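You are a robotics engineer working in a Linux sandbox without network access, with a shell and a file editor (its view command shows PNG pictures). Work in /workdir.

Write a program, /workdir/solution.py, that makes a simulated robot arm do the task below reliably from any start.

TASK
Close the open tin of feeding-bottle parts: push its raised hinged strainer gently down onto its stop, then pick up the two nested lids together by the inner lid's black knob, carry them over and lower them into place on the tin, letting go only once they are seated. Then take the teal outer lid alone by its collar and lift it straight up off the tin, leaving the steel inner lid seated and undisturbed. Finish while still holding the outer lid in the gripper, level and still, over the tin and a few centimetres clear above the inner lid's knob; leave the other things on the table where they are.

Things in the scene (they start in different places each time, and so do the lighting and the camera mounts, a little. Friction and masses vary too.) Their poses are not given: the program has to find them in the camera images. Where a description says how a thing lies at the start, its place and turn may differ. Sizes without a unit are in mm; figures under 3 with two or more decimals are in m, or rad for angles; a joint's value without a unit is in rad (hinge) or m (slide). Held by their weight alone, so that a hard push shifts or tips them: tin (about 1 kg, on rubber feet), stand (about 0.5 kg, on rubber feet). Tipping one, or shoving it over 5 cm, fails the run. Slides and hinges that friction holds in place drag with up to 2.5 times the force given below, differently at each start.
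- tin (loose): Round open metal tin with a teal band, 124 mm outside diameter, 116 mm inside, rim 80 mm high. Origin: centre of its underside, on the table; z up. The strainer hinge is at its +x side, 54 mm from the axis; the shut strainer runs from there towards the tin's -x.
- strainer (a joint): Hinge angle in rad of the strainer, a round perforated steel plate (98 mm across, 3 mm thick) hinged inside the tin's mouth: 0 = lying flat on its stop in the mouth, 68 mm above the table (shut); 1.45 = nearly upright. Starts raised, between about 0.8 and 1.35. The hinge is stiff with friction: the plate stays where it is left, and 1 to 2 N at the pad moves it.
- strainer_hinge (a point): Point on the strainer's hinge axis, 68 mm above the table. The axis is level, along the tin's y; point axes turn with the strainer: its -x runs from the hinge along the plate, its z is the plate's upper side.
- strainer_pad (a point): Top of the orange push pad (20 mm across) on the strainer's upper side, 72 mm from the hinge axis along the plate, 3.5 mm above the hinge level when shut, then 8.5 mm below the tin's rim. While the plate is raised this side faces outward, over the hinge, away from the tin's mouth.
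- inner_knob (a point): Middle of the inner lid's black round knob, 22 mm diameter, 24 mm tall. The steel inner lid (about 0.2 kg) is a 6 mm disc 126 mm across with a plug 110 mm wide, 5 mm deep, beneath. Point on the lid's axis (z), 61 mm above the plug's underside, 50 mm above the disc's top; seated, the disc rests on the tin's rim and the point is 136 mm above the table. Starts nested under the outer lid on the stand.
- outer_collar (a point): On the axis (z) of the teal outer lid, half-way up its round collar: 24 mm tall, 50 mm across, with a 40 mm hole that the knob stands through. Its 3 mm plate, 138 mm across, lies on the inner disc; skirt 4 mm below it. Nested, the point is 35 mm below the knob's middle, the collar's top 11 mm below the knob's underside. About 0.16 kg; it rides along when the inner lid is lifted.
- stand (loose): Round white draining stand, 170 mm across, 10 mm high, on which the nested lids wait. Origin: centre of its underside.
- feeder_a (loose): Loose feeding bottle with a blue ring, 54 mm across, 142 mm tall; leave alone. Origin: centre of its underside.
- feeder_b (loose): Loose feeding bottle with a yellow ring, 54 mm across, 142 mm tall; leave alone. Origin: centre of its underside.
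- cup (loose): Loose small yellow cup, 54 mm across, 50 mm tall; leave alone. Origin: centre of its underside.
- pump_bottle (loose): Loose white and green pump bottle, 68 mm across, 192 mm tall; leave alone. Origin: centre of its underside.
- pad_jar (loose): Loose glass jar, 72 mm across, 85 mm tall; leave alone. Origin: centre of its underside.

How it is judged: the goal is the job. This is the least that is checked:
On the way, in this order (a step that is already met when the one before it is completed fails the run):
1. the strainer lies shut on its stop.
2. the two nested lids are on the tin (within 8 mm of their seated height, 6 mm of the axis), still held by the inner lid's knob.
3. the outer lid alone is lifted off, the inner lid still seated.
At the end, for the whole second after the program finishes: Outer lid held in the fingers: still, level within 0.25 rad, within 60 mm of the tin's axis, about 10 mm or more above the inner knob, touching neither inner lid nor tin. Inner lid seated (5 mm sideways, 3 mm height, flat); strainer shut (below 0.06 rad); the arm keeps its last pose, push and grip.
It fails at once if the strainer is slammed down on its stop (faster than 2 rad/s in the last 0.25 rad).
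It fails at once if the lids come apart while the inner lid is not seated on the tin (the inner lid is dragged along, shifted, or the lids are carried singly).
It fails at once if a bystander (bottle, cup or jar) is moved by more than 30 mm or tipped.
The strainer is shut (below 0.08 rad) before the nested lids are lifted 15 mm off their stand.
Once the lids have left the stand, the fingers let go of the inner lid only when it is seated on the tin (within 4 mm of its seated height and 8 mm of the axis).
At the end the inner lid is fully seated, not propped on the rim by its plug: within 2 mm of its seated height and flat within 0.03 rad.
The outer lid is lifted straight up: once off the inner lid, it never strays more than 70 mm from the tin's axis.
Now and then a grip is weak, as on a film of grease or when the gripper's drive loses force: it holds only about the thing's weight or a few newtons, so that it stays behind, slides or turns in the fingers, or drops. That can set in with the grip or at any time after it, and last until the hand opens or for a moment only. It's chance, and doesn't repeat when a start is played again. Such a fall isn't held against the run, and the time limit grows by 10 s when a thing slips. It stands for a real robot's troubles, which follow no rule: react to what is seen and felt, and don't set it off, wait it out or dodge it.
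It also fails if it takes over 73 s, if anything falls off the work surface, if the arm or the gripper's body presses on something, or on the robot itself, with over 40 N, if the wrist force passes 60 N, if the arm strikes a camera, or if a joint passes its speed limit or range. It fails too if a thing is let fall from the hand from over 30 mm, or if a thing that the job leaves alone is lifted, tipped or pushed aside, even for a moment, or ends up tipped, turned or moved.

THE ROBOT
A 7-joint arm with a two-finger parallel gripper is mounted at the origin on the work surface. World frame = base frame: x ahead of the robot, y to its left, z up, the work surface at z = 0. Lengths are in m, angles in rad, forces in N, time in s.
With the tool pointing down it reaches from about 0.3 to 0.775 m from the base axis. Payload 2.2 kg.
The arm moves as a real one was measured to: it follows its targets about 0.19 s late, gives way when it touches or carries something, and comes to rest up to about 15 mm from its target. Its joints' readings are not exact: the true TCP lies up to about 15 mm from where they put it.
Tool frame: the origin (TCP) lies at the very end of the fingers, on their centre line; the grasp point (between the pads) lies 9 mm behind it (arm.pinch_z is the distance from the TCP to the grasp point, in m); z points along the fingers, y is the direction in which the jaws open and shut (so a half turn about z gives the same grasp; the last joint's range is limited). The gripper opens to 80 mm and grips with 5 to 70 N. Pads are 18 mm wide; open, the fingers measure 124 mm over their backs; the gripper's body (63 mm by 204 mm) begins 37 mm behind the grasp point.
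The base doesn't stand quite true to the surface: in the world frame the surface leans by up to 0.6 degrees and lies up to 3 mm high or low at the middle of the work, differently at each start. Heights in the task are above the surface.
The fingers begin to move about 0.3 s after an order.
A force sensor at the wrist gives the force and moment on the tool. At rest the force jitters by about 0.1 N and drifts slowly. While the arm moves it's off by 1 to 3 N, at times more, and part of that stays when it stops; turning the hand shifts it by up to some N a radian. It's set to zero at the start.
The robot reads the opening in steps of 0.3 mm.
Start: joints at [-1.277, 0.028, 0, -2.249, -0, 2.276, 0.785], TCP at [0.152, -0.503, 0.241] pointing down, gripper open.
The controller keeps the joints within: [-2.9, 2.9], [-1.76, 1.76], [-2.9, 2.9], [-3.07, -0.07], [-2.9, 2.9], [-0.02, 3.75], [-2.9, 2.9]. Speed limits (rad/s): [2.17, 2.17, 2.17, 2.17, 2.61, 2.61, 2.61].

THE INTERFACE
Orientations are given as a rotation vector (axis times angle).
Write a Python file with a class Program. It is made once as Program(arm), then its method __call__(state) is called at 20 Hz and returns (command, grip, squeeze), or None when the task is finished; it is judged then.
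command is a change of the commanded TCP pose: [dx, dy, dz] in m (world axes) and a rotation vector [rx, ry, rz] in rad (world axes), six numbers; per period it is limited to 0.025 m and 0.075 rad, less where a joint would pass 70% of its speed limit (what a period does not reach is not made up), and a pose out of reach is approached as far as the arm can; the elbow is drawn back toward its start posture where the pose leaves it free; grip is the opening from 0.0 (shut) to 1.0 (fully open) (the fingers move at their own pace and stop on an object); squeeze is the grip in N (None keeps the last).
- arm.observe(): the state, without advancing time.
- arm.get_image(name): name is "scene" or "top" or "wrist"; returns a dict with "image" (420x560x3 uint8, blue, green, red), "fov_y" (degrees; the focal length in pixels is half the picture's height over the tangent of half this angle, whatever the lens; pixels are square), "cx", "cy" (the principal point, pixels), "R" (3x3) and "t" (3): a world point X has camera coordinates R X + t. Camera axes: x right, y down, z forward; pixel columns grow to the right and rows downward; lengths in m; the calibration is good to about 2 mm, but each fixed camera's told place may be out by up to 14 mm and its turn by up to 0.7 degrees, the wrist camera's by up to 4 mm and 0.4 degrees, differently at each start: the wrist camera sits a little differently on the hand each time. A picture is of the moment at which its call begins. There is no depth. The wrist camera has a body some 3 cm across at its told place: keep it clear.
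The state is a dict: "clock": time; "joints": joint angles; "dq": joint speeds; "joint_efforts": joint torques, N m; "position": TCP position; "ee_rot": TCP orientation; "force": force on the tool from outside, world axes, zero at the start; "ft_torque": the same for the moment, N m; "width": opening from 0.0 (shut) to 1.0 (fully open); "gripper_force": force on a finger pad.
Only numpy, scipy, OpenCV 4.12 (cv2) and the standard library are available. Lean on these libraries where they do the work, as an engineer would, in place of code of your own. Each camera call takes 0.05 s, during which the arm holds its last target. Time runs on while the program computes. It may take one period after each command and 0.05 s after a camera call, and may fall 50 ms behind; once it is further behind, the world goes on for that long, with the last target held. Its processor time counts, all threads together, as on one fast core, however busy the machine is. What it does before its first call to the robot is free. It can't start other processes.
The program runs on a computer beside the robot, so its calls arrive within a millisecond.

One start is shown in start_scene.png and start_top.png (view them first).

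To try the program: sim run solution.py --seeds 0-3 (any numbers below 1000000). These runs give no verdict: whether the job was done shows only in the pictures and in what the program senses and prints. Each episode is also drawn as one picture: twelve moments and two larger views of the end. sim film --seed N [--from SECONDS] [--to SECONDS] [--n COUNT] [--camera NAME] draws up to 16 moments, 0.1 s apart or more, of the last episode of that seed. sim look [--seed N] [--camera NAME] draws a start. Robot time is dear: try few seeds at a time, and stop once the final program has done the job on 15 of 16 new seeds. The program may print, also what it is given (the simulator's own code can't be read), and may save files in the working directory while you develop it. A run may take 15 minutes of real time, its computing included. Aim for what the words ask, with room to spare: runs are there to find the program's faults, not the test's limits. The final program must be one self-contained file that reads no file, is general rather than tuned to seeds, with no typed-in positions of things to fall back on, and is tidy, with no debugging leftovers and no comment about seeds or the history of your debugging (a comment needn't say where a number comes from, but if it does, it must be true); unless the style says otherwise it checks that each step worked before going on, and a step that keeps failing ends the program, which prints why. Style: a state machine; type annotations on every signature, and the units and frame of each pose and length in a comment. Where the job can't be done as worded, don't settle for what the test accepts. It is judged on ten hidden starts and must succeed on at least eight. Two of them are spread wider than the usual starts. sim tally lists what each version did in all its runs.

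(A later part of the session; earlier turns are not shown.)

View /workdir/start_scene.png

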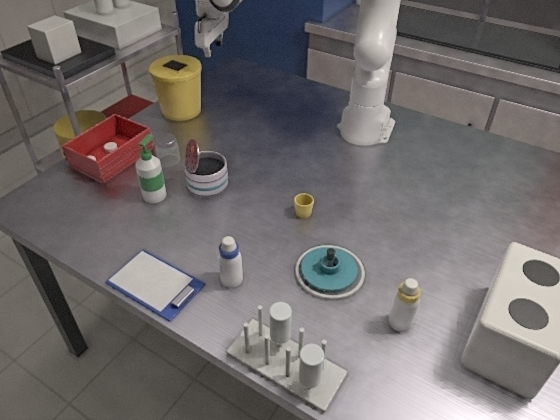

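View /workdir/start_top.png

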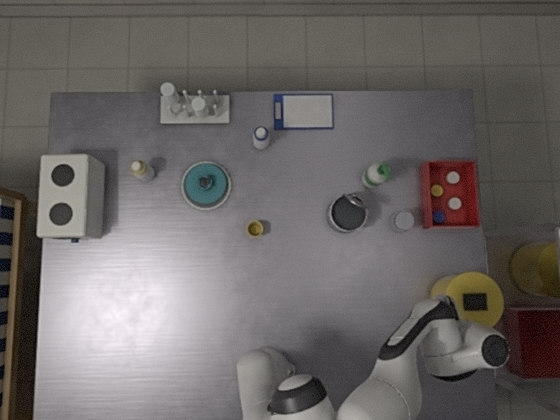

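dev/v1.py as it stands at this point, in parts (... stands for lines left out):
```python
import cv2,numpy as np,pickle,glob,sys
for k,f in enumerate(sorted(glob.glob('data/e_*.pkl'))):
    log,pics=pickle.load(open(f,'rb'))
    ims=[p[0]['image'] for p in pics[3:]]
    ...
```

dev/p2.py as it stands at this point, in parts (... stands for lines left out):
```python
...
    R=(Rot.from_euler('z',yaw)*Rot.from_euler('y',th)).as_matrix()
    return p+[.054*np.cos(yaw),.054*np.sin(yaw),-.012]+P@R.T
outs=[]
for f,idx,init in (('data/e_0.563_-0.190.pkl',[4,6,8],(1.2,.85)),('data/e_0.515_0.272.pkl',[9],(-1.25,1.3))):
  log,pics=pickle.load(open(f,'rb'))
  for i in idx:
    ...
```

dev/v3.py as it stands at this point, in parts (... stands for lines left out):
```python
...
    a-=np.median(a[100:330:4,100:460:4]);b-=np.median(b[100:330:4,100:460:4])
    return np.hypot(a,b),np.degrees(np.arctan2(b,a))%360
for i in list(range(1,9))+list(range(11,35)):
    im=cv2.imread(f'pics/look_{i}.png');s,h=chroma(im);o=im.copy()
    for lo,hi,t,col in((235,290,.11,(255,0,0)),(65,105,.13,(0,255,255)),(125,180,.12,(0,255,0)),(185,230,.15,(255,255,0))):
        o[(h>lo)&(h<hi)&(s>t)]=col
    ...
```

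```bash
cd /workdir; cat > solution.py <<'E'
"""Shut the tin's strainer, seat the nested lids on the tin, then lift off the outer lid.

Lengths are in m, angles in rad, forces in N and times in s. "World" is the base frame as the
joint readings give it. Things are measured with the wrist camera from close to the pose in
which they are handled, so that the readings' errors cancel. "Tool" is the frame at the TCP.
"""
from __future__ import annotations

from collections import deque
from dataclasses import dataclass, replace
from enum import Enum, auto
from typing import Any, Callable, Generator, Optional

import cv2
import numpy as np
from scipy.optimize import least_squares, minimize
from scipy.spatial.transform import Rotation

Array = np.ndarray
UP = np.array([0.0, 0.0, 1.0])
PERIOD = 0.05

# Tin and strainer (m). The plate's frame lies on the hinge axis, -x along the plate, z its upper side.
RIM_RADIUS = 0.058              # inside
RIM_HEIGHT = 0.080              # above the table
HINGE_OFFSET = 0.054            # from the tin's axis
HINGE_DEPTH = 0.012             # below the rim
PLATE_RADIUS = 0.049
PLATE_CENTRE = np.array([-0.051, 0.0, 0.0015])
PAD_TOP = np.array([-0.072, 0.0, 0.0035])
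HOLE_RINGS = ((0.036, np.radians(np.arange(-120, 121, 30))), (0.018, np.radians([-120, -60, 60, 120])))

# Lids (m). Heights are along their axis, above the top of the outer lid's plate.
LID_RADIUS = 0.069
LID_ON_STAND = 0.024            # the plate's top above the table
LID_ON_RIM = 0.009              # the plate's top above the rim when seated
PLUG_BOTTOM = -0.014
SKIRT_BOTTOM = -0.007
KNOB_TOP = 0.059
KNOB_WIDTH = 0.022
COLLAR_WIDTH = 0.050
KNOB_GRASP = 0.037              # TCP height that puts the pads on the knob's middle
COLLAR_GRASP = 0.016            # TCP height that keeps the gripper's body just off the knob
FINAL_CLEARANCE = 0.035         # outer lid's skirt above the knob's top

# Gripper (m, tool frame).
MAX_OPENING = 0.080
TIP_HALF_SIZE = np.array([0.009, 0.013])    # shut fingertips, x and y
BODY_HALF_SIZE = np.array([0.032, 0.102])
BODY_ABOVE_TCP = 0.046
CAMERA_XY = np.array([0.067, -0.011])
CAMERA_RADIUS = 0.025
CAMERA_ABOVE_TCP = 0.075        # its underside
FINGER_EDGES = np.array([       # visible edges of the open finger on the +y side
    [[8.7, 42.0, 0.0], [8.7, 54.0, 0.0]],
    [[8.7, 54.9, -1.0], [8.7, 54.9, -14.0]],
    [[8.7, 49.8, -1.0], [8.7, 49.8, -14.0]],
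    [[7.5, 49.0, -14.5], [-7.5, 49.0, -14.5]],
    [[-8.7, 41.0, -14.5], [-8.7, 48.0, -14.5]],
    [[8.7, 56.3, -15.0], [8.7, 63.9, -25.4]]]) / 1000

# Heights above the table (m) and forces (N).
TRAVEL_HEIGHT = 0.26            # TCP, clear of the tallest bottle
CARRY_HEIGHTS = (0.105, 0.22)   # plug's underside: clear of the tin and jar, or of everything
KNOB_SQUEEZE = 45.0
COLLAR_SQUEEZE = 35.0
STOP_FORCE = 9.0
SEAT_FORCE = 8.0
BUMP_FORCE = 7.0

# Colours: range of hue (degrees, see chroma) and least strength.
TEAL = (185.0, 232.0, 0.15)
BLUE = (235.0, 295.0, 0.07)
YELLOW = (65.0, 105.0, 0.12)
GREEN = (125.0, 180.0, 0.11)
ORANGE = (30.0, 68.0, 0.25)


# ---------------------------------------------------------------- geometry

def ring(angles: Array) -> Array:
    """Unit vectors in the xy plane."""
    return np.stack([np.cos(angles), np.sin(angles), np.zeros_like(angles)], axis=-1)


def spokes(count: int) -> Array:
    return ring(np.linspace(0.0, 2 * np.pi, count, endpoint=False))


def tilt_rotation(tilt: Array) -> Rotation:
    """Rotation by a tilt: the x and y of a level rotation vector (rad, world)."""
    return Rotation.from_rotvec([tilt[0], tilt[1], 0.0])


def make_pose(position: Array, yaw: float, tilt: Array = np.zeros(2)) -> Array:
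    """Hand pose: TCP position (m), heading of the tool's x (rad), tilt from pointing down (rad); world."""
    return np.r_[position, yaw, tilt]


def hand_rotation(pose: Array) -> Rotation:
    return tilt_rotation(pose[4:]) * Rotation.from_euler("xz", [np.pi, pose[3]])


def bearing(point: Array) -> float:
    return float(np.arctan2(point[1], point[0]))


@dataclass(frozen=True)
class Disc:
    """A round thing: centre (m) and tilt from level (rad), world."""
    centre: Array
    tilt: Array

    @property
    def axis(self) -> Array:
        return tilt_rotation(self.tilt).apply(UP)

    def at(self, height: float) -> Array:
        return self.centre + height * self.axis


@dataclass(frozen=True)
class Tin:
    """Centre of the rim (m, world), heading of the hinge side (rad, world), strainer angle (rad)."""
    rim: Array
    heading: float
    angle: float

    def plate_to_world(self, points: Array) -> Array:
        hinge = self.rim + HINGE_OFFSET * ring(np.array(self.heading)) - HINGE_DEPTH * UP
        return hinge + points @ Rotation.from_euler("yz", [self.angle, self.heading]).as_matrix().T


# ---------------------------------------------------------------- vision

@dataclass(frozen=True)
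class View:
    """A picture and its pinhole camera: a world point X (m) has camera coordinates R X + t."""
    image: Array
    R: Array
    t: Array
    focal: float
    principal: Array

    @staticmethod
    def of(shot: dict[str, Any]) -> View:
        focal = shot["image"].shape[0] / 2 / np.tan(np.radians(shot["fov_y"]) / 2)
        return View(shot["image"], np.array(shot["R"]), np.array(shot["t"]), focal,
                    np.array([shot["cx"], shot["cy"]]))

    @property
    def origin(self) -> Array:
        return -self.R.T @ self.t

    def project(self, points: Array) -> Array:
        local = points @ self.R.T + self.t
        return local[..., :2] / local[..., 2:] * self.focal + self.principal

    def on_plane(self, pixels: Array, point: Array, normal: Array = UP) -> Array:
        """World points (m) at which the pixels' rays meet a plane."""
        rays = np.c_[(pixels - self.principal) / self.focal, np.ones(len(pixels))] @ self.R
        return self.origin + rays * ((point - self.origin) @ normal / (rays @ normal))[:, None]

    def sample(self, layer: Array, points: Array) -> Array:
        """A float layer's values at a 2-D array of world points; NaN outside the picture."""
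        pixels = self.project(points).astype(np.float32)
        return cv2.remap(layer, pixels, None, cv2.INTER_LINEAR, borderValue=np.nan)

    def brightness(self, blur: float = 0.6) -> Array:
        grey = cv2.cvtColor(self.image.astype(np.float32), cv2.COLOR_BGR2GRAY)
        return np.log(cv2.GaussianBlur(grey, (0, 0), blur) + 30)

    def chroma(self) -> Array:
        """Red-green and yellow-blue log ratios: grey is zero, whatever its brightness."""
        blue, green, red = cv2.split(np.log(cv2.GaussianBlur(self.image.astype(np.float32), (0, 0), 0.8) + 12))
        return np.dstack([red - green, (red + green) / 2 - blue])


def colour_mask(chroma: Array, colour: tuple[float, float, float]) -> Array:
    strength, hue = cv2.cartToPolar(chroma[..., 0], chroma[..., 1], angleInDegrees=True)
    return ((hue > colour[0]) & (hue < colour[1]) & (strength > colour[2])).astype(np.uint8)


def pixels_of(mask: Array) -> Array:
    return np.argwhere(mask)[:, ::-1].astype(float)


def largest_blob(mask: Array) -> Array:
    count, labels, stats, _ = cv2.connectedComponentsWithStats(mask)
    if count < 2:
        return np.zeros_like(mask)
    return (labels == 1 + stats[1:, cv2.CC_STAT_AREA].argmax()).astype(np.uint8)


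def in_reach(points: Array, margin: float = 0.0) -> Array:
    radius = np.linalg.norm(points[..., :2], axis=-1)
    return (radius > 0.3 - margin) & (radius < 0.775 + margin) & (points[..., 0] > 0.1)


def search_rim(view: View, around: Array, span: float, step: float,
               allowed: Callable[[Array], Array]) -> tuple[Array, float]:
    """Best centre (m, world) within span of a point for a rim that is darker inside, and its score."""
    axis = np.arange(-span - 2 * RIM_RADIUS, span + 2 * RIM_RADIUS, step)
    grid = around + np.stack(np.meshgrid(axis, axis, [0.0], indexing="ij"), axis=-1)[:, :, 0]
    slope = np.nan_to_num(np.gradient(view.sample(view.brightness(0.8), grid)))
    slope /= np.linalg.norm(slope, axis=0) + 0.08
    half = int(RIM_RADIUS / step) + 4
    offsets = np.mgrid[-half:half + 1, -half:half + 1] * step
    radius = np.linalg.norm(offsets, axis=0) + 1e-9
    band = np.exp(-0.5 * ((radius - RIM_RADIUS) / 0.0015) ** 2)
    score = sum(cv2.filter2D(s, -1, o / radius * band / band.sum()) for s, o in zip(slope, offsets))
    score[~allowed(grid) | (np.abs(grid - around).max(axis=-1) > span)] = -1.0
    return grid[np.unravel_index(score.argmax(), score.shape)], float(score.max())


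def survey_table(view: View) -> Optional[tuple[Array, Array, Array]]:
    """From the top camera: the rim's centre, the lids' centre, and bystander points (x, y, top); m, world."""
    chroma = view.chroma()
    coarse = np.clip(cv2.resize(chroma, None, fx=0.25, fy=0.25, interpolation=cv2.INTER_AREA) * 250 + 128, 0, 255)
    table = np.dstack([cv2.medianBlur(plane, 31) for plane in cv2.split(coarse.astype(np.uint8))])
    chroma -= (cv2.resize(table.astype(np.float32), chroma.shape[1::-1]) - 127.5) / 250

    teal = pixels_of(largest_blob(colour_mask(chroma, TEAL)))
    if len(teal) < 300:
        return None
    lids = view.on_plane(teal, LID_ON_STAND * UP).mean(axis=0)
    rim, score = search_rim(view, np.array([0.4, 0.0, RIM_HEIGHT]), 0.6, 0.003,
                            lambda p: in_reach(p) & (np.linalg.norm((p - lids)[..., :2], axis=-1) > 0.12))
    if score < 0.08:
        return None

    yellow = colour_mask(chroma, YELLOW)
    disc = cv2.getStructuringElement(cv2.MORPH_ELLIPSE, (13, 13))
    cup = cv2.morphologyEx(yellow, cv2.MORPH_OPEN, disc)        # the cup is a full disc, the ring is thin
    rings = (yellow & ~cv2.dilate(cup, disc)) | colour_mask(chroma, BLUE)
    points = []
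    for mask, seen_at, top in ((cup, 0.04, 0.05), (rings, 0.112, 0.142), (colour_mask(chroma, GREEN), 0.15, 0.192)):
        _, labels, stats, _ = cv2.connectedComponentsWithStats(mask)
        found = view.on_plane(pixels_of(mask & (stats[labels, cv2.CC_STAT_AREA] >= 8)), seen_at * UP)
        found[:, 2] = top
        points.append(np.unique(np.round(found / 0.008) * 0.008, axis=0))
    points = np.vstack(points)
    apart = np.minimum(np.linalg.norm((points - rim)[:, :2], axis=1), np.linalg.norm((points - lids)[:, :2], axis=1))
    return rim, lids, points[in_reach(points, 0.1) & (apart > 0.08)]


def fit_mount(view: View) -> tuple[Array, float]:
    """Camera's true place less its told one (m, tool) from a tool-frame view of the open fingers, and a score."""
    edges = np.vstack([FINGER_EDGES, FINGER_EDGES * [1, -1, 1]])
    points = np.linspace(edges[:, 0], edges[:, 1], 8, axis=1)
    along = view.project(edges[:, 1]) - view.project(edges[:, 0])
    normals = along[:, ::-1] * [1, -1] / np.linalg.norm(along, axis=1, keepdims=True)
    slope = np.dstack(np.gradient(view.brightness(1.2))[::-1])

    def score(shifts: Array) -> Array:
        seen = np.nan_to_num(view.sample(slope, points.reshape(1, -1, 3) - shifts[:, None]))
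        across = np.einsum("nepk,ek->ne", seen.reshape(len(shifts), len(edges), -1, 2), normals) / 8
        return np.sqrt(np.abs(across)).mean(axis=1)

    best = np.zeros(3)
    for step, count in ((0.001, 8), (0.0002, 5)):
        shifts = best + step * (np.indices([2 * count + 1] * 3).reshape(3, -1).T - count)
        scores = score(shifts)
        best = shifts[scores.argmax()]
    return best, float(scores.max())


def fit_circle(view: View, layer: Array, guess: Disc, radius: float, windows: tuple[float, ...],
               free_tilt: bool) -> tuple[Disc, float]:
    """Fit a circle to the edge at which a layer rises outward; also gives the share of it that was seen."""
    disc, directions, rows = guess, spokes(120), np.arange(120)

    def unpack(x: Array) -> Disc:
        return Disc(x[:3], x[3:] if free_tilt else guess.tilt)

    def misfit(x: Array, pixels: Array) -> Array:
        trial = unpack(x)
        return np.linalg.norm(view.on_plane(pixels, trial.centre, trial.axis) - trial.centre, axis=1) - radius

    for window in windows:
        radii = radius + np.linspace(-window, window, 61)
        points = disc.centre + tilt_rotation(disc.tilt).apply(directions)[:, None] * radii[:, None]
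        rise = np.nan_to_num(np.gradient(view.sample(layer, points), axis=1))
        rise = cv2.GaussianBlur(rise, (0, 0), sigmaX=max(0.012 / window, 0.5), sigmaY=0.01)
        peak = rise.argmax(axis=1)
        sharp = (rise.max(axis=1) > 0.25 * np.percentile(rise.max(axis=1), 75)) & (peak > 0) & (peak < 60)
        if sharp.sum() < 20:
            return disc, 0.0
        start = np.r_[disc.centre, disc.tilt] if free_tilt else disc.centre
        fit = least_squares(misfit, start, args=(view.project(points[rows, peak][sharp]),), loss="cauchy",
                            f_scale=window / 5, x_scale="jac", max_nfev=12, ftol=1e-4)
        disc = unpack(fit.x)
    return disc, float(np.sum(np.abs(fit.fun) < 0.0008) / len(rows))


def find_rim(view: View, guess: Array, span: float) -> Optional[Array]:
    """Centre of the tin's rim (m, world), looked for within span of a guess."""
    start, _ = search_rim(view, guess, span, 0.0015, lambda p: np.ones(p.shape[:2], bool))
    disc, seen = fit_circle(view, view.brightness(), Disc(start, np.zeros(2)), RIM_RADIUS,
                            (0.005, 0.003, 0.002), free_tilt=False)
    return disc.centre if seen > 0.4 and abs(disc.centre[2] - guess[2]) < 0.03 else None


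def find_strainer(view: View, rim: Array, headings: Array, angles: Array) -> tuple[Tin, float]:
    """Match the plate's outline, holes and pad, starting from the best of the given poses; gives a score too."""
    holes = PLATE_CENTRE + np.vstack([radius * ring(turns) for radius, turns in HOLE_RINGS])
    outline = ring(np.linspace(0.7, 2 * np.pi - 0.7, 36))
    parts = [holes, (holes + 0.007 * spokes(4)[:, None]).reshape(-1, 3),
             PLATE_CENTRE + PLATE_RADIUS * outline, np.vstack([PAD_TOP, PAD_TOP + 0.007 * spokes(8)])]
    model, splits = np.vstack(parts), np.cumsum([len(part) for part in parts[:-1]])
    brightness = view.brightness(1.0)
    edges = cv2.GaussianBlur(np.minimum(np.hypot(*np.gradient(brightness)) / 0.06, 1), (0, 0), 1.5)
    orange = cv2.GaussianBlur(colour_mask(view.chroma(), ORANGE).astype(np.float32), (0, 0), 3.0)
    layers = np.dstack([cv2.GaussianBlur(brightness, (0, 0), 1.5), edges, orange])

    def score(poses: Array) -> Array:
        hinges = rim + HINGE_OFFSET * ring(poses[:, 0]) - HINGE_DEPTH * UP
        turns = Rotation.from_euler("yz", poses[:, ::-1]).as_matrix()
        seen = view.sample(layers, hinges[:, None] + model @ turns.transpose(0, 2, 1))
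        hole, beside, edge, pad = np.split(seen, splits, axis=1)
        contrast = beside[..., 0].reshape(len(poses), 4, -1).min(axis=1) - hole[..., 0]
        terms = (np.clip(contrast / 0.2, 0, 1), edge[..., 1], pad[..., 2])
        return sum(np.nan_to_num(term).mean(axis=1) for term in terms)

    poses = np.stack(np.meshgrid(headings, angles), axis=-1).reshape(-1, 2)
    start = poses[score(poses).argmax()]
    fit = minimize(lambda x: -score(x[None])[0], start, method="Nelder-Mead",
                   options={"initial_simplex": start + 0.03 * np.eye(3, 2), "xatol": 0.003, "fatol": 0.01})
    return Tin(rim, *fit.x), -float(fit.fun)


def track_lid(view: View, guess: Disc, windows: tuple[float, ...] = (0.008, 0.003, 0.002)) -> Optional[Disc]:
    """The top of the outer lid's plate, fitted from a nearby guess."""
    red_green = cv2.GaussianBlur(view.image[..., 2].astype(np.float32) - view.image[..., 1], (0, 0), 0.8)
    disc, seen = fit_circle(view, red_green, guess, LID_RADIUS, windows, free_tilt=True)
    return disc if seen > 0.45 else None


def find_lid(view: View) -> Optional[Disc]:
    """The top of the outer lid's plate, wherever it lies in the picture."""
    teal = largest_blob(cv2.morphologyEx(colour_mask(view.chroma(), TEAL), cv2.MORPH_OPEN, np.ones((5, 5))))
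    if teal.sum() < 2000:
        return None
    contour = max(cv2.findContours(teal, cv2.RETR_EXTERNAL, cv2.CHAIN_APPROX_NONE)[0], key=len)
    middle, sizes, _ = cv2.fitEllipse(contour)
    ray = view.R.T @ np.r_[(np.array(middle) - view.principal) / view.focal, 1.0]
    centre = view.origin + ray * view.focal * 2 * LID_RADIUS / max(sizes)
    border = contour[::4, 0].astype(float)

    def misfit(x: Array) -> Array:
        disc = Disc(x[:3], x[3:])
        return np.linalg.norm(view.on_plane(border, disc.centre, disc.axis) - disc.centre, axis=1) - LID_RADIUS

    # An ellipse fits two tilts: the true one has the knob, which is not teal, standing on it.
    best, best_cost = None, np.inf
    for tilt in np.vstack([np.zeros(2), 0.5 * spokes(4)[:, :2]]):
        fit = least_squares(misfit, np.r_[centre, tilt], loss="cauchy", f_scale=0.002, x_scale="jac",
                            max_nfev=20, ftol=1e-3)
        disc = Disc(fit.x[:3], fit.x[3:])
        knob = view.sample(teal.astype(np.float32), disc.at(KNOB_TOP) + 0.007 * spokes(12)[None])
        cost = np.nan_to_num(knob, nan=1.0).mean() + np.minimum(np.abs(fit.fun), 0.003).mean() / 0.001
        cost += 0.3 * np.linalg.norm(disc.tilt)
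        if cost < best_cost:
            best, best_cost = disc, cost
    return track_lid(view, best, (0.005, 0.002))


# ---------------------------------------------------------------- planning

def choose_yaw(path: Array, obstacles: Array, preferred: float) -> float:
    """Hand heading (rad, world) that keeps its body and camera off the bystanders along a TCP path (m, world)."""
    yaws = bearing(path[0]) + np.arange(-1.6, 3.0, 0.05)        # what the last joint's range allows
    offsets = (obstacles[None] - path[:, None]).reshape(-1, 3)
    x_axes = ring(yaws)
    local = np.stack([offsets @ x_axes.T, offsets @ np.cross(x_axes, UP).T], axis=-1)
    to_body = np.linalg.norm(np.maximum(np.abs(local) - BODY_HALF_SIZE, 0), axis=-1)
    to_camera = np.linalg.norm(local - CAMERA_XY, axis=-1) - CAMERA_RADIUS
    gaps = np.vstack([to_body[offsets[:, 2] > BODY_ABOVE_TCP - 0.02],
                      to_camera[offsets[:, 2] > CAMERA_ABOVE_TCP - 0.02], np.full(len(yaws), 0.06)])
    return float(yaws[np.argmax(gaps.min(axis=0) - 0.004 * np.abs(yaws - preferred))])


def plan_carry(start: Array, goal: Array, obstacles: Array) -> tuple[Array, float]:
    """Points (m, world xy) of a bowed path round the bystanders, and the plug's height above the table (m)."""
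    share = np.linspace(0, 1, 25)[:, None]
    sideways = np.array([start[1] - goal[1], goal[0] - start[0]])
    sideways /= np.linalg.norm(sideways) + 1e-9
    straight = start + share * (goal - start)
    best, best_cost = (straight, CARRY_HEIGHTS[1]), np.inf
    for bow in np.arange(-0.2, 0.201, 0.02):
        path = straight + 4 * share * (1 - share) * bow * sideways
        gaps = np.linalg.norm(path[:, None] - obstacles[:, :2], axis=-1) - LID_RADIUS
        tall = gaps[:, obstacles[:, 2] > 0.08].min(axis=1, initial=0.05)
        low = gaps[:, obstacles[:, 2] <= 0.08].min(axis=1, initial=0.01)
        if tall.min() < min(tall[0], tall[-1], 0.04) - 0.003 or not in_reach(path[3:-3], -0.04).all():
            continue
        cost = 0.05 * abs(bow) - low.mean() - 2 * tall.mean()
        if cost < best_cost:
            best, best_cost = (path, CARRY_HEIGHTS[0]), cost
    return best


def push_point(tin: Tin, angle: float, yaw: float) -> Array:
    """TCP position (m, world) at which the shut fingertips' leading edge holds the plate at an angle.

    The contact slides toward the hinge as the plate goes down, so its friction steadies the tin.
    """
    contact = PAD_TOP - [0.007 * np.clip(angle, 0.0, 1.2), 0.0, 0.0]
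    outward = ring(np.array(tin.heading))
    lead = TIP_HALF_SIZE @ np.abs(ring(np.array(yaw - tin.heading))[:2])
    return replace(tin, angle=angle).plate_to_world(contact) + outward * lead * np.clip(0.4 + angle, 0.0, 1.0)


# ---------------------------------------------------------------- control

class Servo:
    """Turns a wanted hand pose into commands, and integrates away the arm's sag and friction."""

    def __init__(self, state: dict[str, Any]) -> None:
        self.sent_position = np.array(state["position"])                    # m, world
        self.sent_rotation = Rotation.from_rotvec(state["ee_rot"])
        self.wanted = make_pose(self.sent_position, bearing(self.sent_rotation.apply([1.0, 0.0, 0.0])))
        self.expected = self.wanted.copy()      # where an arm that only lags would be
        self.delayed = deque([self.wanted] * 3, maxlen=3)
        self.bias = np.zeros(6)                 # m and rad (rotation vector), world
        self.yielding = np.zeros(6, bool)       # axes that are left to give way to a contact

    def error(self, pose: Array, state: dict[str, Any]) -> Array:
        """Shift (m) and rotation vector (rad), world, from the hand to a pose."""
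        turn = hand_rotation(pose) * Rotation.from_rotvec(state["ee_rot"]).inv()
        return np.r_[pose[:3] - state["position"], turn.as_rotvec()]

    def command(self, state: dict[str, Any]) -> Array:
        self.delayed.append(self.wanted)
        advance = 0.33 * (self.delayed[0] - self.expected)
        self.expected = self.expected + advance
        fast = np.linalg.norm(advance[:3]) > 0.005 or np.linalg.norm(advance[3:]) > 0.02
        limit = np.repeat([0.005, 0.02], 3)
        correction = (0.03 if fast else 0.14) * np.clip(self.error(self.expected, state), -limit, limit)
        self.bias = np.clip(self.bias + correction * ~self.yielding, -6 * limit, 6 * limit)

        shift = self.wanted[:3] + self.bias[:3] - self.sent_position
        rotation = Rotation.from_rotvec(self.bias[3:]) * hand_rotation(self.wanted)
        turn = (rotation * self.sent_rotation.inv()).as_rotvec()
        shift /= max(1.0, np.linalg.norm(shift) / 0.024)
        turn /= max(1.0, np.linalg.norm(turn) / 0.072)
        self.sent_position = self.sent_position + shift
        self.sent_rotation = Rotation.from_rotvec(turn) * self.sent_rotation
        return np.r_[shift, turn]


class Step(Enum):
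    SURVEY = auto()
    FIND_STRAINER = auto()
    SHUT_STRAINER = auto()
    MEASURE_TIN = auto()
    FIND_LIDS = auto()
    GRASP_KNOB = auto()
    CARRY_LIDS = auto()
    SEAT_LIDS = auto()
    RELEASE_LIDS = auto()
    GRASP_COLLAR = auto()
    LIFT_OUTER_LID = auto()
    FIND_OUTER_LID = auto()
    DONE = auto()
    FAILED = auto()


Motion = Generator[None, None, bool]    # yields once a period; False if its guard stopped it
Action = Generator[None, None, Step]    # yields once a period; returns the next step
Guard = Optional[Callable[[], bool]]
MAX_ATTEMPTS = 5


class Program:
    """The state machine. Each step is a generator that checks its result and names the next step."""

    def __init__(self, arm: Any) -> None:
        self.arm = arm
        self.state: dict[str, Any] = arm.observe()
        self.servo = Servo(self.state)
        self.opening = MAX_OPENING              # m
        self.squeeze = KNOB_SQUEEZE
        self.forces: deque[Array] = deque(maxlen=3)     # force and moment, world
        self.mount: Optional[Array] = None      # camera's true place less its told one; m, tool
        self.tin = Tin(np.zeros(3), 0.0, 0.0)
        self.lid = Disc(np.zeros(3), np.zeros(2))       # top of the outer lid's plate
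        self.obstacles = np.empty((0, 3))       # x, y and top of bystander points; m, world
        self.tin_yaw = 0.0                      # hand heading for all work at the tin; rad, world
        self.held = np.zeros((2, 3))            # the held lid's centre (m) and axis, tool
        self.last_check = 0.0
        self.attempts = dict.fromkeys(Step, 0)
        self.complaint = ""
        self.machine = self.run()

    def __call__(self, state: dict[str, Any]) -> Optional[tuple[Array, float, float]]:
        self.state = state
        self.forces.append(np.r_[state["force"], state["ft_torque"]])
        try:
            next(self.machine)
        except StopIteration:
            return None
        return self.servo.command(state), self.opening / MAX_OPENING, self.squeeze

    def run(self) -> Generator[None, None, None]:
        step = Step.SURVEY
        while step not in (Step.DONE, Step.FAILED):
            self.attempts[step] += 1
            if self.attempts[step] > MAX_ATTEMPTS:
                print(f"Giving up at {step.name}: {self.complaint}")
                return
            step = yield from getattr(self, step.name.lower())()
        print("Done." if step is Step.DONE else f"Giving up: {self.complaint}")

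    def fall_back(self, step: Step, complaint: str) -> Step:
        self.complaint = complaint
        print(f"{self.state['clock']:.1f} s: {complaint}")
        return step

    # ------------------------------------------------------------ sensing

    @property
    def position(self) -> Array:
        return np.array(self.state["position"])

    @property
    def rotation(self) -> Rotation:
        return Rotation.from_rotvec(self.state["ee_rot"])

    @property
    def width(self) -> float:
        return self.state["width"] * MAX_OPENING

    @property
    def wrench(self) -> Array:
        return np.mean(self.forces, axis=0)

    @property
    def table(self) -> float:
        """Height of the table (m, world)."""
        return self.tin.rim[2] - RIM_HEIGHT

    def force_guard(self, limit: float) -> Callable[[], bool]:
        """A guard that trips when the force on the hand has changed by more than a limit from now."""
        start = self.wrench[:3]
        return lambda: bool(np.linalg.norm(self.wrench[:3] - start) > limit)

    def look(self) -> View:
        """A wrist picture, corrected for the camera's true place on the hand."""
        self.state = self.arm.observe()
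        view = View.of(self.arm.get_image("wrist"))
        if self.mount is None:
            return view
        return replace(view, t=view.t - view.R @ self.rotation.apply(self.mount))

    def held_lid(self) -> Disc:
        """Where the lid is now if it has not moved in the fingers."""
        centre, axis = self.rotation.apply(self.held)
        return Disc(self.position + centre, np.cross(UP, axis)[:2])

    def note_hold(self, lid: Disc) -> None:
        self.lid = lid
        self.held = self.rotation.inv().apply([lid.centre - self.position, lid.axis])

    def measure_hold(self) -> Optional[float]:
        """Measure the lid in the fingers anew; gives how far it has moved there (m), None if it is lost."""
        view = self.look()
        expected = self.held_lid()
        lid = track_lid(view, expected) or find_lid(view)
        if lid is None:
            return None
        self.note_hold(lid)
        return float(np.linalg.norm(lid.centre - expected.centre))

    def holds(self, width: float) -> bool:
        return abs(self.width - width) < 0.006 and self.state["gripper_force"] > 0.3

    # ------------------------------------------------------------ motion

    def wait(self, seconds: float, guard: Guard = None) -> Motion:
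        for _ in range(round(seconds / PERIOD)):
            if guard and guard():
                return False
            yield
        return True

    def follow(self, poses: Array, speed: float, guard: Guard = None) -> Motion:
        """Move smoothly through hand poses, at no more than a TCP speed (m/s)."""
        poses = np.vstack([self.servo.wanted, poses])
        steps = np.diff(poses, axis=0)
        times = np.maximum(np.linalg.norm(steps[:, :3], axis=1) / speed, np.linalg.norm(steps[:, 3:], axis=1) / 1.3)
        times = np.r_[0.0, np.cumsum(times + 1e-6)]
        ramp = max(1, round(min(0.25 + speed, np.sqrt(times[-1] * (0.25 + speed))) / PERIOD))
        progress = np.cumsum(np.convolve(np.ones(int(np.ceil(times[-1] / PERIOD))), np.ones(ramp)))
        for time in progress / progress[-1] * times[-1]:
            if guard and guard():
                self.servo.wanted = self.servo.expected.copy()
                return False
            self.servo.wanted = np.array([np.interp(time, times, column) for column in poses.T])
            yield
        return True

    def move(self, position: Array, speed: float, guard: Guard = None) -> Motion:
        """Move the TCP straight to a position (m, world) without turning the hand."""
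        return (yield from self.follow(np.r_[position, self.servo.wanted[3:]], speed, guard))

    def rise_to(self, height: float, speed: float = 0.2, guard: Guard = None) -> Motion:
        """Raise the TCP straight up to at least a height (m, world)."""
        self.servo.yielding[:] = False
        wanted = self.servo.wanted
        return (yield from self.move(np.r_[wanted[:2], max(height, wanted[2])], speed, guard))

    def settle(self, tolerance: float, timeout: float = 1.0, guard: Guard = None) -> Motion:
        """Wait until the TCP rests within a tolerance (m) of where it is wanted, or for the timeout."""
        for _ in range(round(timeout / PERIOD)):
            before = self.position
            if guard and guard():
                return False
            yield
            still = np.linalg.norm(self.position - before) < 0.25 * tolerance
            if still and np.linalg.norm(self.servo.wanted[:3] - self.position) < tolerance:
                break
        return True

    def press_down(self, force: float, depth: float, baseline: float, guard: Guard = None) -> Motion:
        """Creep down, at most a depth (m), until the upward force is a given amount over a baseline."""
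        self.servo.yielding[:] = [False, False, True, False, False, False]
        floor = self.servo.wanted[2] - depth
        while self.servo.wanted[2] > floor and not (guard and guard()):
            load = self.wrench[2] - baseline
            if load > force:
                return True
            self.servo.yielding[:] |= load > 0.6 * force
            self.servo.wanted = self.servo.wanted - make_pose(0.012 * PERIOD * UP, 0.0)
            yield
        return False

    def set_fingers(self, opening: float, squeeze: float) -> Motion:
        """Order an opening (m) and wait until the fingers have come to rest."""
        self.opening, self.squeeze = opening, squeeze
        yield from self.wait(0.45)
        widths: deque[float] = deque(maxlen=4)
        for _ in range(30):
            widths.append(self.width)
            if len(widths) == 4 and np.ptp(widths) < 0.0005:
                return True
            yield
        return False

    def reach_grasp(self, height: float, yaw: float) -> Motion:
        """Bring the open fingers down the lid's axis to a height (m) above its plate."""
        tilt = self.lid.tilt if np.linalg.norm(self.lid.tilt) > 0.06 else np.zeros(2)
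        above = KNOB_TOP + 0.02
        if (self.position - self.lid.centre) @ self.lid.axis > above:
            yield from self.follow(make_pose(self.lid.at(above), yaw, tilt), 0.2)
            yield from self.settle(0.002)
            self.lid = track_lid(self.look(), self.lid) or self.lid
        target = Disc(self.lid.centre, tilt).at(height)
        guard = self.force_guard(BUMP_FORCE)
        return (yield from self.follow(make_pose(target, yaw, tilt), 0.06, guard)) and (
            yield from self.settle(0.0008, 1.2, guard))

    # ------------------------------------------------------------ steps

    def survey(self) -> Action:
        """Find the tin, the lids and the bystanders roughly."""
        views = [View.of(self.arm.get_image("top")) for _ in range(3)]
        found = survey_table(replace(views[0], image=np.mean([view.image for view in views], axis=0)))
        yield
        if found is None:
            return self.fall_back(Step.SURVEY, "the top camera does not show both the tin and the lids")
        rim, lids, self.obstacles = found
        self.tin, self.lid = Tin(rim, 0.0, 0.0), Disc(lids, np.zeros(2))
        return Step.FIND_STRAINER

    def travel_and_calibrate(self, pose: Array) -> Motion:
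        """Go to a pose; pictures averaged on the way blur all but the fingers, which place the camera."""
        first = self.servo.wanted + make_pose(0.04 * UP, 0.0)
        first[:2] += 0.08 * (pose - first)[:2]
        views = []
        for tick, _ in enumerate(self.follow(np.array([first, pose]), 0.4)):
            if self.mount is None and tick % 6 == 0:
                views.append(self.look())
            yield
        yield from self.settle(0.004)
        if self.mount is None:
            views.append(self.look())
            last = views[-1]
            self.mount, _ = fit_mount(replace(last, image=np.mean([view.image for view in views], axis=0),
                                              R=last.R @ self.rotation.as_matrix(), t=last.R @ self.position + last.t))
        return True

    def find_strainer(self) -> Action:
        """Look down into the tin, from another side at each attempt."""
        yaw = bearing(self.tin.rim) + 0.8 * np.sin(1.6 * (self.attempts[Step.FIND_STRAINER] - 1))
        over = np.r_[self.tin.rim[:2], self.table + TRAVEL_HEIGHT + 0.02] - 0.02 * ring(np.array(yaw))
        yield from self.travel_and_calibrate(make_pose(over, yaw))
        view = self.look()
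        rim = find_rim(view, self.tin.rim, 0.06)
        if rim is None:
            return self.fall_back(Step.FIND_STRAINER, "the wrist camera does not show the tin's rim")
        tin, score = find_strainer(view, rim, np.arange(-np.pi, np.pi, 0.06), np.arange(0.0, 1.6, 0.04))
        if score < 0.6:
            return self.fall_back(Step.FIND_STRAINER, "the wrist camera does not show the strainer")
        correction = rim - self.tin.rim         # the top camera is off alike for all that it saw
        self.obstacles = self.obstacles + correction
        self.tin, self.lid = tin, replace(self.lid, centre=self.lid.centre + correction)
        path = np.array([push_point(tin, angle, tin.heading) for angle in (0.0, 0.4, 0.8)])
        aligned = yaw + (tin.heading - yaw + np.pi / 2) % np.pi - np.pi / 2
        self.tin_yaw = choose_yaw(np.vstack([path, rim + 0.02 * UP]), self.obstacles, aligned)
        return Step.SHUT_STRAINER

    def shut_strainer(self) -> Action:
        """Take the pad round the hinge with the shut fingertips, then feel for the stop."""
        self.opening = 0.0
        yaw = self.tin_yaw
        over = self.tin.rim + 0.025 * ring(np.array(self.tin.heading)) + 0.125 * UP
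        yield from self.follow(make_pose(over, yaw), 0.25)
        yield from self.settle(0.003)
        view = self.look()
        rim = find_rim(view, self.tin.rim, 0.02)
        if rim is not None:
            tin, score = find_strainer(view, rim, self.tin.heading + np.arange(-0.3, 0.31, 0.04),
                                       self.tin.angle + np.arange(-0.15, 0.16, 0.03))
            self.tin = tin if score > 0.6 else replace(self.tin, rim=rim)

        angles = np.linspace(self.tin.angle + 0.2, 0.1, 30)
        arc = np.array([make_pose(push_point(self.tin, angle, yaw), yaw) for angle in angles])
        hover = np.r_[arc[0, :2], over[2] - 0.015, arc[0, 3:]]
        baseline, guard = self.wrench[2], self.force_guard(14.0)
        if (yield from self.follow(np.array([hover, arc[0]]), 0.12, guard)):
            yield from self.follow(arc, 0.04, guard)
        stopped = yield from self.press_down(STOP_FORCE, 0.03, baseline)
        short = self.position[2] - push_point(self.tin, 0.0, yaw)[2]
        if not stopped or short > 0.008:
            yield from self.rise_to(self.table + TRAVEL_HEIGHT)
            return self.fall_back(Step.FIND_STRAINER, "the fingers did not meet the strainer's stop")
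        return Step.MEASURE_TIN

    def measure_tin(self) -> Action:
        """Check the strainer, and measure the rim from the pose in which the lids will be seated."""
        seat = self.tin.rim + (LID_ON_RIM + KNOB_GRASP) * UP
        yield from self.rise_to(self.tin.rim[2] + 0.01, 0.15)
        yield from self.move(seat + 0.02 * UP, 0.15)
        self.opening = MAX_OPENING
        yield from self.move(seat, 0.04)
        yield from self.wait(0.4)
        yield from self.settle(0.001)
        view = self.look()
        rim = find_rim(view, self.tin.rim, 0.02)
        if rim is None:
            return self.fall_back(Step.MEASURE_TIN, "the tin's rim is not seen from close by")
        self.tin, _ = find_strainer(view, rim, self.tin.heading + np.arange(-0.2, 0.21, 0.04),
                                    np.arange(0.0, 0.6, 0.03))
        if self.tin.angle > 0.05:
            return self.fall_back(Step.SHUT_STRAINER, "the strainer is not quite shut")
        return Step.FIND_LIDS

    def find_lids(self) -> Action:
        """Look at the nested lids from above, where they were last seen."""
        self.opening = MAX_OPENING
        height = self.table + TRAVEL_HEIGHT
        yield from self.rise_to(height - 0.04, 0.3)
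        yaw = choose_yaw(self.lid.at(KNOB_GRASP)[None], self.obstacles, bearing(self.lid.centre))
        over = np.r_[self.lid.centre[:2], height - 0.03]
        yield from self.follow(make_pose(over, yaw), 0.35)
        yield from self.settle(0.004)
        lid = find_lid(self.look())
        if lid is None:
            return self.fall_back(Step.FIND_LIDS, "the wrist camera does not show the lids")
        self.lid = lid
        return Step.GRASP_KNOB

    def grasp_knob(self) -> Action:
        """Take the knob, and check that the lids rise with the hand."""
        yaw = choose_yaw(self.lid.at(KNOB_GRASP)[None], self.obstacles, self.servo.wanted[3])
        self.opening = 0.055
        if not (yield from self.reach_grasp(KNOB_GRASP, yaw)):
            return self.fall_back(Step.FIND_LIDS, "the hand met something on its way to the knob")
        self.servo.yielding[:] = True
        yield from self.set_fingers(0.0, KNOB_SQUEEZE)
        self.note_hold(self.lid)
        if self.holds(KNOB_WIDTH) and self.measure_hold() is not None:
            return Step.CARRY_LIDS
        yield from self.set_fingers(MAX_OPENING, KNOB_SQUEEZE)
        return self.fall_back(Step.FIND_LIDS, "the fingers missed the knob")

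    def lids_lost(self, complaint: str) -> Action:
        self.lid = Disc(np.r_[self.position[:2], self.table + LID_ON_STAND], np.zeros(2))
        self.servo.wanted = self.servo.expected.copy()
        yield from self.set_fingers(MAX_OPENING, KNOB_SQUEEZE)
        return self.fall_back(Step.FIND_LIDS, complaint)

    def knob_gone(self) -> bool:
        return self.width < KNOB_WIDTH - 0.006

    def carry_lids(self) -> Action:
        """Lift the lids and take them, low and round the bystanders, to above the tin."""
        path, clearance = plan_carry(self.servo.wanted[:2], self.tin.rim[:2], self.obstacles)
        height = max(self.table + clearance + KNOB_GRASP - PLUG_BOTTOM, self.position[2] + 0.02)
        held = yield from self.rise_to(height, 0.15, self.knob_gone)
        if held:
            turns = np.linspace(self.servo.wanted[3:], [self.tin_yaw, 0.0, 0.0], len(path))
            poses = np.c_[path, np.full(len(path), height), turns]
            held = yield from self.follow(poses, 0.22, self.knob_gone)
        if not held:
            return (yield from self.lids_lost("the lids slipped out of the fingers"))
        return Step.SEAT_LIDS

    def align_plug(self, centre: Array) -> Motion:
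        """Bring the plug's underside to a point (m, world), as the lids now sit in the fingers."""
        for speed in (0.1, 0.03):
            if self.measure_hold() is None or self.knob_gone():
                return False
            lid = self.held_lid()
            pose = make_pose(centre + self.position - lid.at(PLUG_BOTTOM), self.tin_yaw, self.servo.wanted[4:])
            if np.linalg.norm(lid.tilt) > 0.04:
                pose[4:] -= lid.tilt
                pose[:3] = centre - hand_rotation(pose).apply(self.held[0] + PLUG_BOTTOM * self.held[1])
            yield from self.follow(pose, speed, self.knob_gone)
            yield from self.settle(0.0007, 0.8, self.knob_gone)
        return not self.knob_gone()

    def seat_gap(self) -> float:
        """How far the lids were last seen above their seat (m)."""
        return self.lid.centre[2] - self.tin.rim[2] - LID_ON_RIM

    def seat_lids(self) -> Action:
        """Lower the plug into the tin; if it lands on the rim, move away from the side that touched."""
        aim = self.tin.rim + 0.005 * UP
        yield from self.settle(0.004, 0.5, self.knob_gone)
        for _ in range(MAX_ATTEMPTS):
            if not (yield from self.align_plug(aim)):
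                break
            free = self.wrench
            yield from self.press_down(SEAT_FORCE, 0.04, free[2], self.knob_gone)
            yield from self.wait(0.15)
            load = self.wrench - free
            if self.measure_hold() is None or self.knob_gone():
                break
            if self.seat_gap() < 0.002:
                return Step.RELEASE_LIDS
            side = np.cross(UP, load[3:])
            aim = aim - 0.0025 * side / np.linalg.norm(side)
            self.fall_back(Step.SEAT_LIDS, "the plug landed on the rim")
            yield from self.rise_to(self.position[2] + 0.006, 0.05, self.knob_gone)
            yield from self.settle(0.002, 0.5, self.knob_gone)
        else:
            return self.fall_back(Step.FAILED, "the plug does not go into the tin")
        return (yield from self.lids_lost("the lids slipped out of the fingers over the tin"))

    def seated(self, lid: Disc) -> bool:
        offset = lid.centre - self.tin.rim - LID_ON_RIM * UP
        return bool(np.linalg.norm(offset[:2]) < 0.008 and offset[2] < 0.002)

    def release_lids(self) -> Action:
        """Take the load off the tin, let go, and check that the lids lie seated."""
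        self.servo.wanted = np.r_[self.position, self.servo.wanted[3:]]
        yield from self.set_fingers(MAX_OPENING, KNOB_SQUEEZE)
        self.servo.yielding[:] = False
        lid = track_lid(self.look(), self.lid)
        if lid is None or not self.seated(lid):
            return self.fall_back(Step.FIND_LIDS, "the lids do not lie seated")
        self.lid = lid
        return Step.GRASP_COLLAR

    def grasp_collar(self) -> Action:
        """Lower the open fingers round the collar and close them."""
        if not (yield from self.reach_grasp(COLLAR_GRASP, self.tin_yaw)):
            return self.fall_back(Step.FIND_OUTER_LID, "the hand met something on its way to the collar")
        self.servo.yielding[:] = True
        yield from self.set_fingers(0.0, COLLAR_SQUEEZE)
        self.note_hold(self.lid)
        if self.holds(COLLAR_WIDTH) and self.measure_hold() is not None:
            return Step.LIFT_OUTER_LID
        return self.fall_back(Step.FIND_OUTER_LID, "the fingers missed the collar")

    def collar_gone(self) -> bool:
        return self.width < COLLAR_WIDTH - 0.006

    def lift_outer_lid(self) -> Action:
        """Lift the outer lid straight up over the knob, and check that it is held level and still."""
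        knob_top = self.tin.rim[2] + LID_ON_RIM + KNOB_TOP
        height = knob_top + FINAL_CLEARANCE - SKIRT_BOTTOM + COLLAR_GRASP
        held = (yield from self.rise_to(height, 0.06, self.collar_gone)) and (
            yield from self.settle(0.001, 1.0, self.collar_gone))
        moved = self.measure_hold() if held else None
        if moved is None or moved > 0.004:
            return self.fall_back(Step.FIND_OUTER_LID, "the outer lid slipped")
        self.servo.yielding[:] = True
        yield from self.wait(0.4)
        return Step.DONE

    def find_outer_lid(self) -> Action:
        """Let go, and look for the outer lid from above."""
        yield from self.set_fingers(MAX_OPENING, COLLAR_SQUEEZE)
        yield from self.rise_to(self.tin.rim[2] + 0.12)
        yield from self.settle(0.003)
        lid = find_lid(self.look())
        if lid is None:
            return self.fall_back(Step.FIND_OUTER_LID, "the wrist camera does not show the outer lid")
        self.lid = lid
        return Step.GRASP_COLLAR
E
cat > dev/wrap.py <<'E'

# ---- dev logging
import pickle as _pk, time as _tm
np.set_printoptions(precision=1,suppress=True,linewidth=200)
_P=Program
def _wrapf(name,show):
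    f=globals()[name]
    def g(*a,**k):
        t=_tm.process_time();r=f(*a,**k);dt=_tm.process_time()-t
        if show: print(f'     {name} [{dt*1e3:.0f}ms]',show(r))
        return r
    globals()[name]=g
_d=lambda r:None if r is None else f'{r.centre*1e3} tilt {r.tilt*1e3}'
_wrapf('fit_mount',lambda r:(r[0]*1e3,round(r[1],3)))
_wrapf('find_rim',lambda r:None if r is None else r*1e3)
_wrapf('find_strainer',lambda r:f'h {r[0].heading:.2f} a {r[0].angle:.3f} s {r[1]:.2f}')
_wrapf('track_lid',_d if VERB else None)
_wrapf('find_lid',_d)
_wrapf('choose_yaw',lambda r:round(r,2))
_wrapf('plan_carry',lambda r:(r[0][12]*1e3,r[1]))
class Program(_P):
    def __init__(s,arm):
        s.log=[];s.pics=[];s.cur=''
        gi=arm.get_image
        class A:
            observe=staticmethod(arm.observe)
            def get_image(_,n):
                r=gi(n);s.pics.append((n,s.cur,r,s.state));return r
        super().__init__(A())
        for st in Step:
            n=st.name.lower()
            if hasattr(s,n):
                def mk(f,n):
                    def g():
                        s.cur=n;print(f"{s.state['clock']:.2f} {n} p {s.position*1e3} F {s.wrench[:3]} w {s.width*1e3:.1f} gf {s.state['gripper_force']:.0f} gap {s.seat_gap()*1e3:.1f} off {(s.lid.centre-s.tin.rim)[:2]*1e3} held {s.held[0]*1e3}")
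                        return (yield from f())
                    return g
                setattr(s,n,mk(getattr(s,n),n))
    def __call__(s,st):
        r=super().__call__(st)
        s.log.append((s.cur,st,s.servo.wanted.copy(),s.servo.bias.copy(),s.servo.expected.copy()))
        if r is None or (st['clock']>71 and len(s.log)%20==0):
            tag=f"{s.pics[0][2]['t'][0]:.4f}_{s.pics[0][2]['t'][1]:.4f}"
            if r is None:print('tag',tag,'held',s.held[0]*1e3,'tilt',s.lid.tilt*1e3,'F',s.wrench[:3])
            _pk.dump((s.log,s.pics),open(f'/workdir/data/r_{tag}.pkl','wb'))
        return r
E
cat > dev/mk.sh <<'E'
#!/bin/bash
# usage: mk.sh verb [extra]
(cat /workdir/solution.py; echo "VERB=$1"; cat /workdir/dev/wrap.py; [ -n "$2" ] && cat $2) > /workdir/dev/devrun.py
E
chmod +x dev/mk.sh
cat > dev/t1.py <<'E'
import sys,pickle,glob,time;sys.path.insert(0,'.')
from solution import *
np.set_printoptions(precision=1,suppress=True,linewidth=200)
for f in sorted(glob.glob('data/e_*.pkl')):
    log,pics=pickle.load(open(f,'rb'))
    t=time.time();rim,lid,ob=survey_table(View.of(pics[0][0]));print(rim*1e3,lid*1e3,len(ob),time.time()-t)
    c,st=pics[4];v=View.of(c);R=Rotation.from_rotvec(st['ee_rot'])
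    t=time.time();m,s=fit_mount(replace(v,image=np.mean([pics[i][0]['image'] for i in(2,3,4,5,6,10,11)],0),R=v.R@R.as_matrix(),t=v.R@st['position']+v.t));print('mount',m*1e3,s,time.time()-t)
    for i,(c,st) in enumerate(pics):
        if i<3:continue
        v=View.of(c);v=replace(v,t=v.t-v.R@Rotation.from_rotvec(st['ee_rot']).apply(m));t=time.time()
        if i<10:
            r=find_rim(v,rim,.06);t1=time.time()
            if r is None:print(None);continue
            T,s=find_strainer(v,r,np.arange(-np.pi,np.pi,.06),np.arange(0,1.6,.04));print(r*1e3,'%.2f %.2f %.2f'%(T.heading,T.angle,s),'%.3f %.3f'%(t1-t,time.time()-t1))
        else:
            d=find_lid(v);print(d.centre*1e3,d.tilt*1e3,time.time()-t)
c=pickle.load(open('data/e_0.515_0.272.pkl','rb'))[1][0][0];ims=[]
for i in list(range(1,9))+list(range(11,35)):
    v=View.of(dict(c,image=cv2.imread(f'pics/look_{i}.png')));rim,lid,ob=survey_table(v);im=v.image.copy()
    for p in ob:
        z={48:.04,144:.112,192:.15}[round(p[2]*1e3)];cv2.circle(im,tuple(np.int32(v.project(np.r_[p[:2],z]))),1,{.04:(0,255,255),.112:(255,0,255),.15:(0,255,0)}[z],-1)
    cv2.circle(im,tuple(np.int32(v.project(rim))),3,(0,0,255),-1)
    P,h=plan_carry(lid[:2],rim[:2],ob)
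    cv2.polylines(im,[np.int32(v.project(np.c_[P,np.full(25,.08)]))],False,(255,255,255) if h<.2 else (0,0,255))
    ims.append(im[80:290,100:460])
cv2.imwrite('m.png',np.vstack([np.hstack(ims[i:i+5]) for i in range(0,30,5)]))
E
python3 dev/t1.py
```

View /workdir/m.png

```text
[515. 274.  80.] [ 515.7 -132.    24. ] 1264 0.1620197296142578
mount [ 2.2 -2.8  4.4] 0.32397063145260924 0.09084200859069824
[519.9 262.2  84.9] -1.16 1.23 0.92 0.038 0.066
[517.7 265.6  85.7] -1.15 1.24 0.98 0.033 0.061
[518.  264.7  86.2] -1.18 1.24 2.43 0.027 0.048
[516.6 265.7  86.9] 1.56 0.88 0.79 0.036 0.064
[517.7 267.5  87.8] -1.19 1.25 1.17 0.027 0.051
[519.  266.1  86.7] 1.07 0.93 0.83 0.026 0.047
[515.7 265.5  84.6] -1.17 1.25 2.41 0.020 0.044
[ 518.1 -140.5   26.7] [-13.6   6.2] 0.07026338577270508
[ 518.5 -138.4   26.9] [-13.1   1.6] 0.07722806930541992
[ 563. -191.   80.] [589.5 285.1  24. ] 1373 0.13991117477416992
mount [1.4 1.2 4. ] 0.3358584292213278 0.11352658271789551
[ 573.  -228.    85.1] 1.07 0.89 2.67 0.042 0.088
[ 574.6 -223.5   84.9] 1.08 0.89 2.73 0.034 0.060
[ 574.2 -224.6   84. ] 1.08 0.88 2.59 0.034 0.069
[ 574.1 -222.9   85.6] 1.12 0.89 2.67 0.028 0.058
[ 574.3 -222.2   84. ] 1.11 0.88 2.49 0.031 0.067
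[ 577.5 -221.7   86.5] 1.12 0.91 2.66 0.033 0.072
[ 572.  -224.1   81.9] 1.08 0.88 2.74 0.033 0.067
[612.1 257.3  25.2] [-16.1 -15.7] 0.055748701095581055
[610.8 259.1  25.6] [-16.7 -16.7] 0.05891132354736328
```

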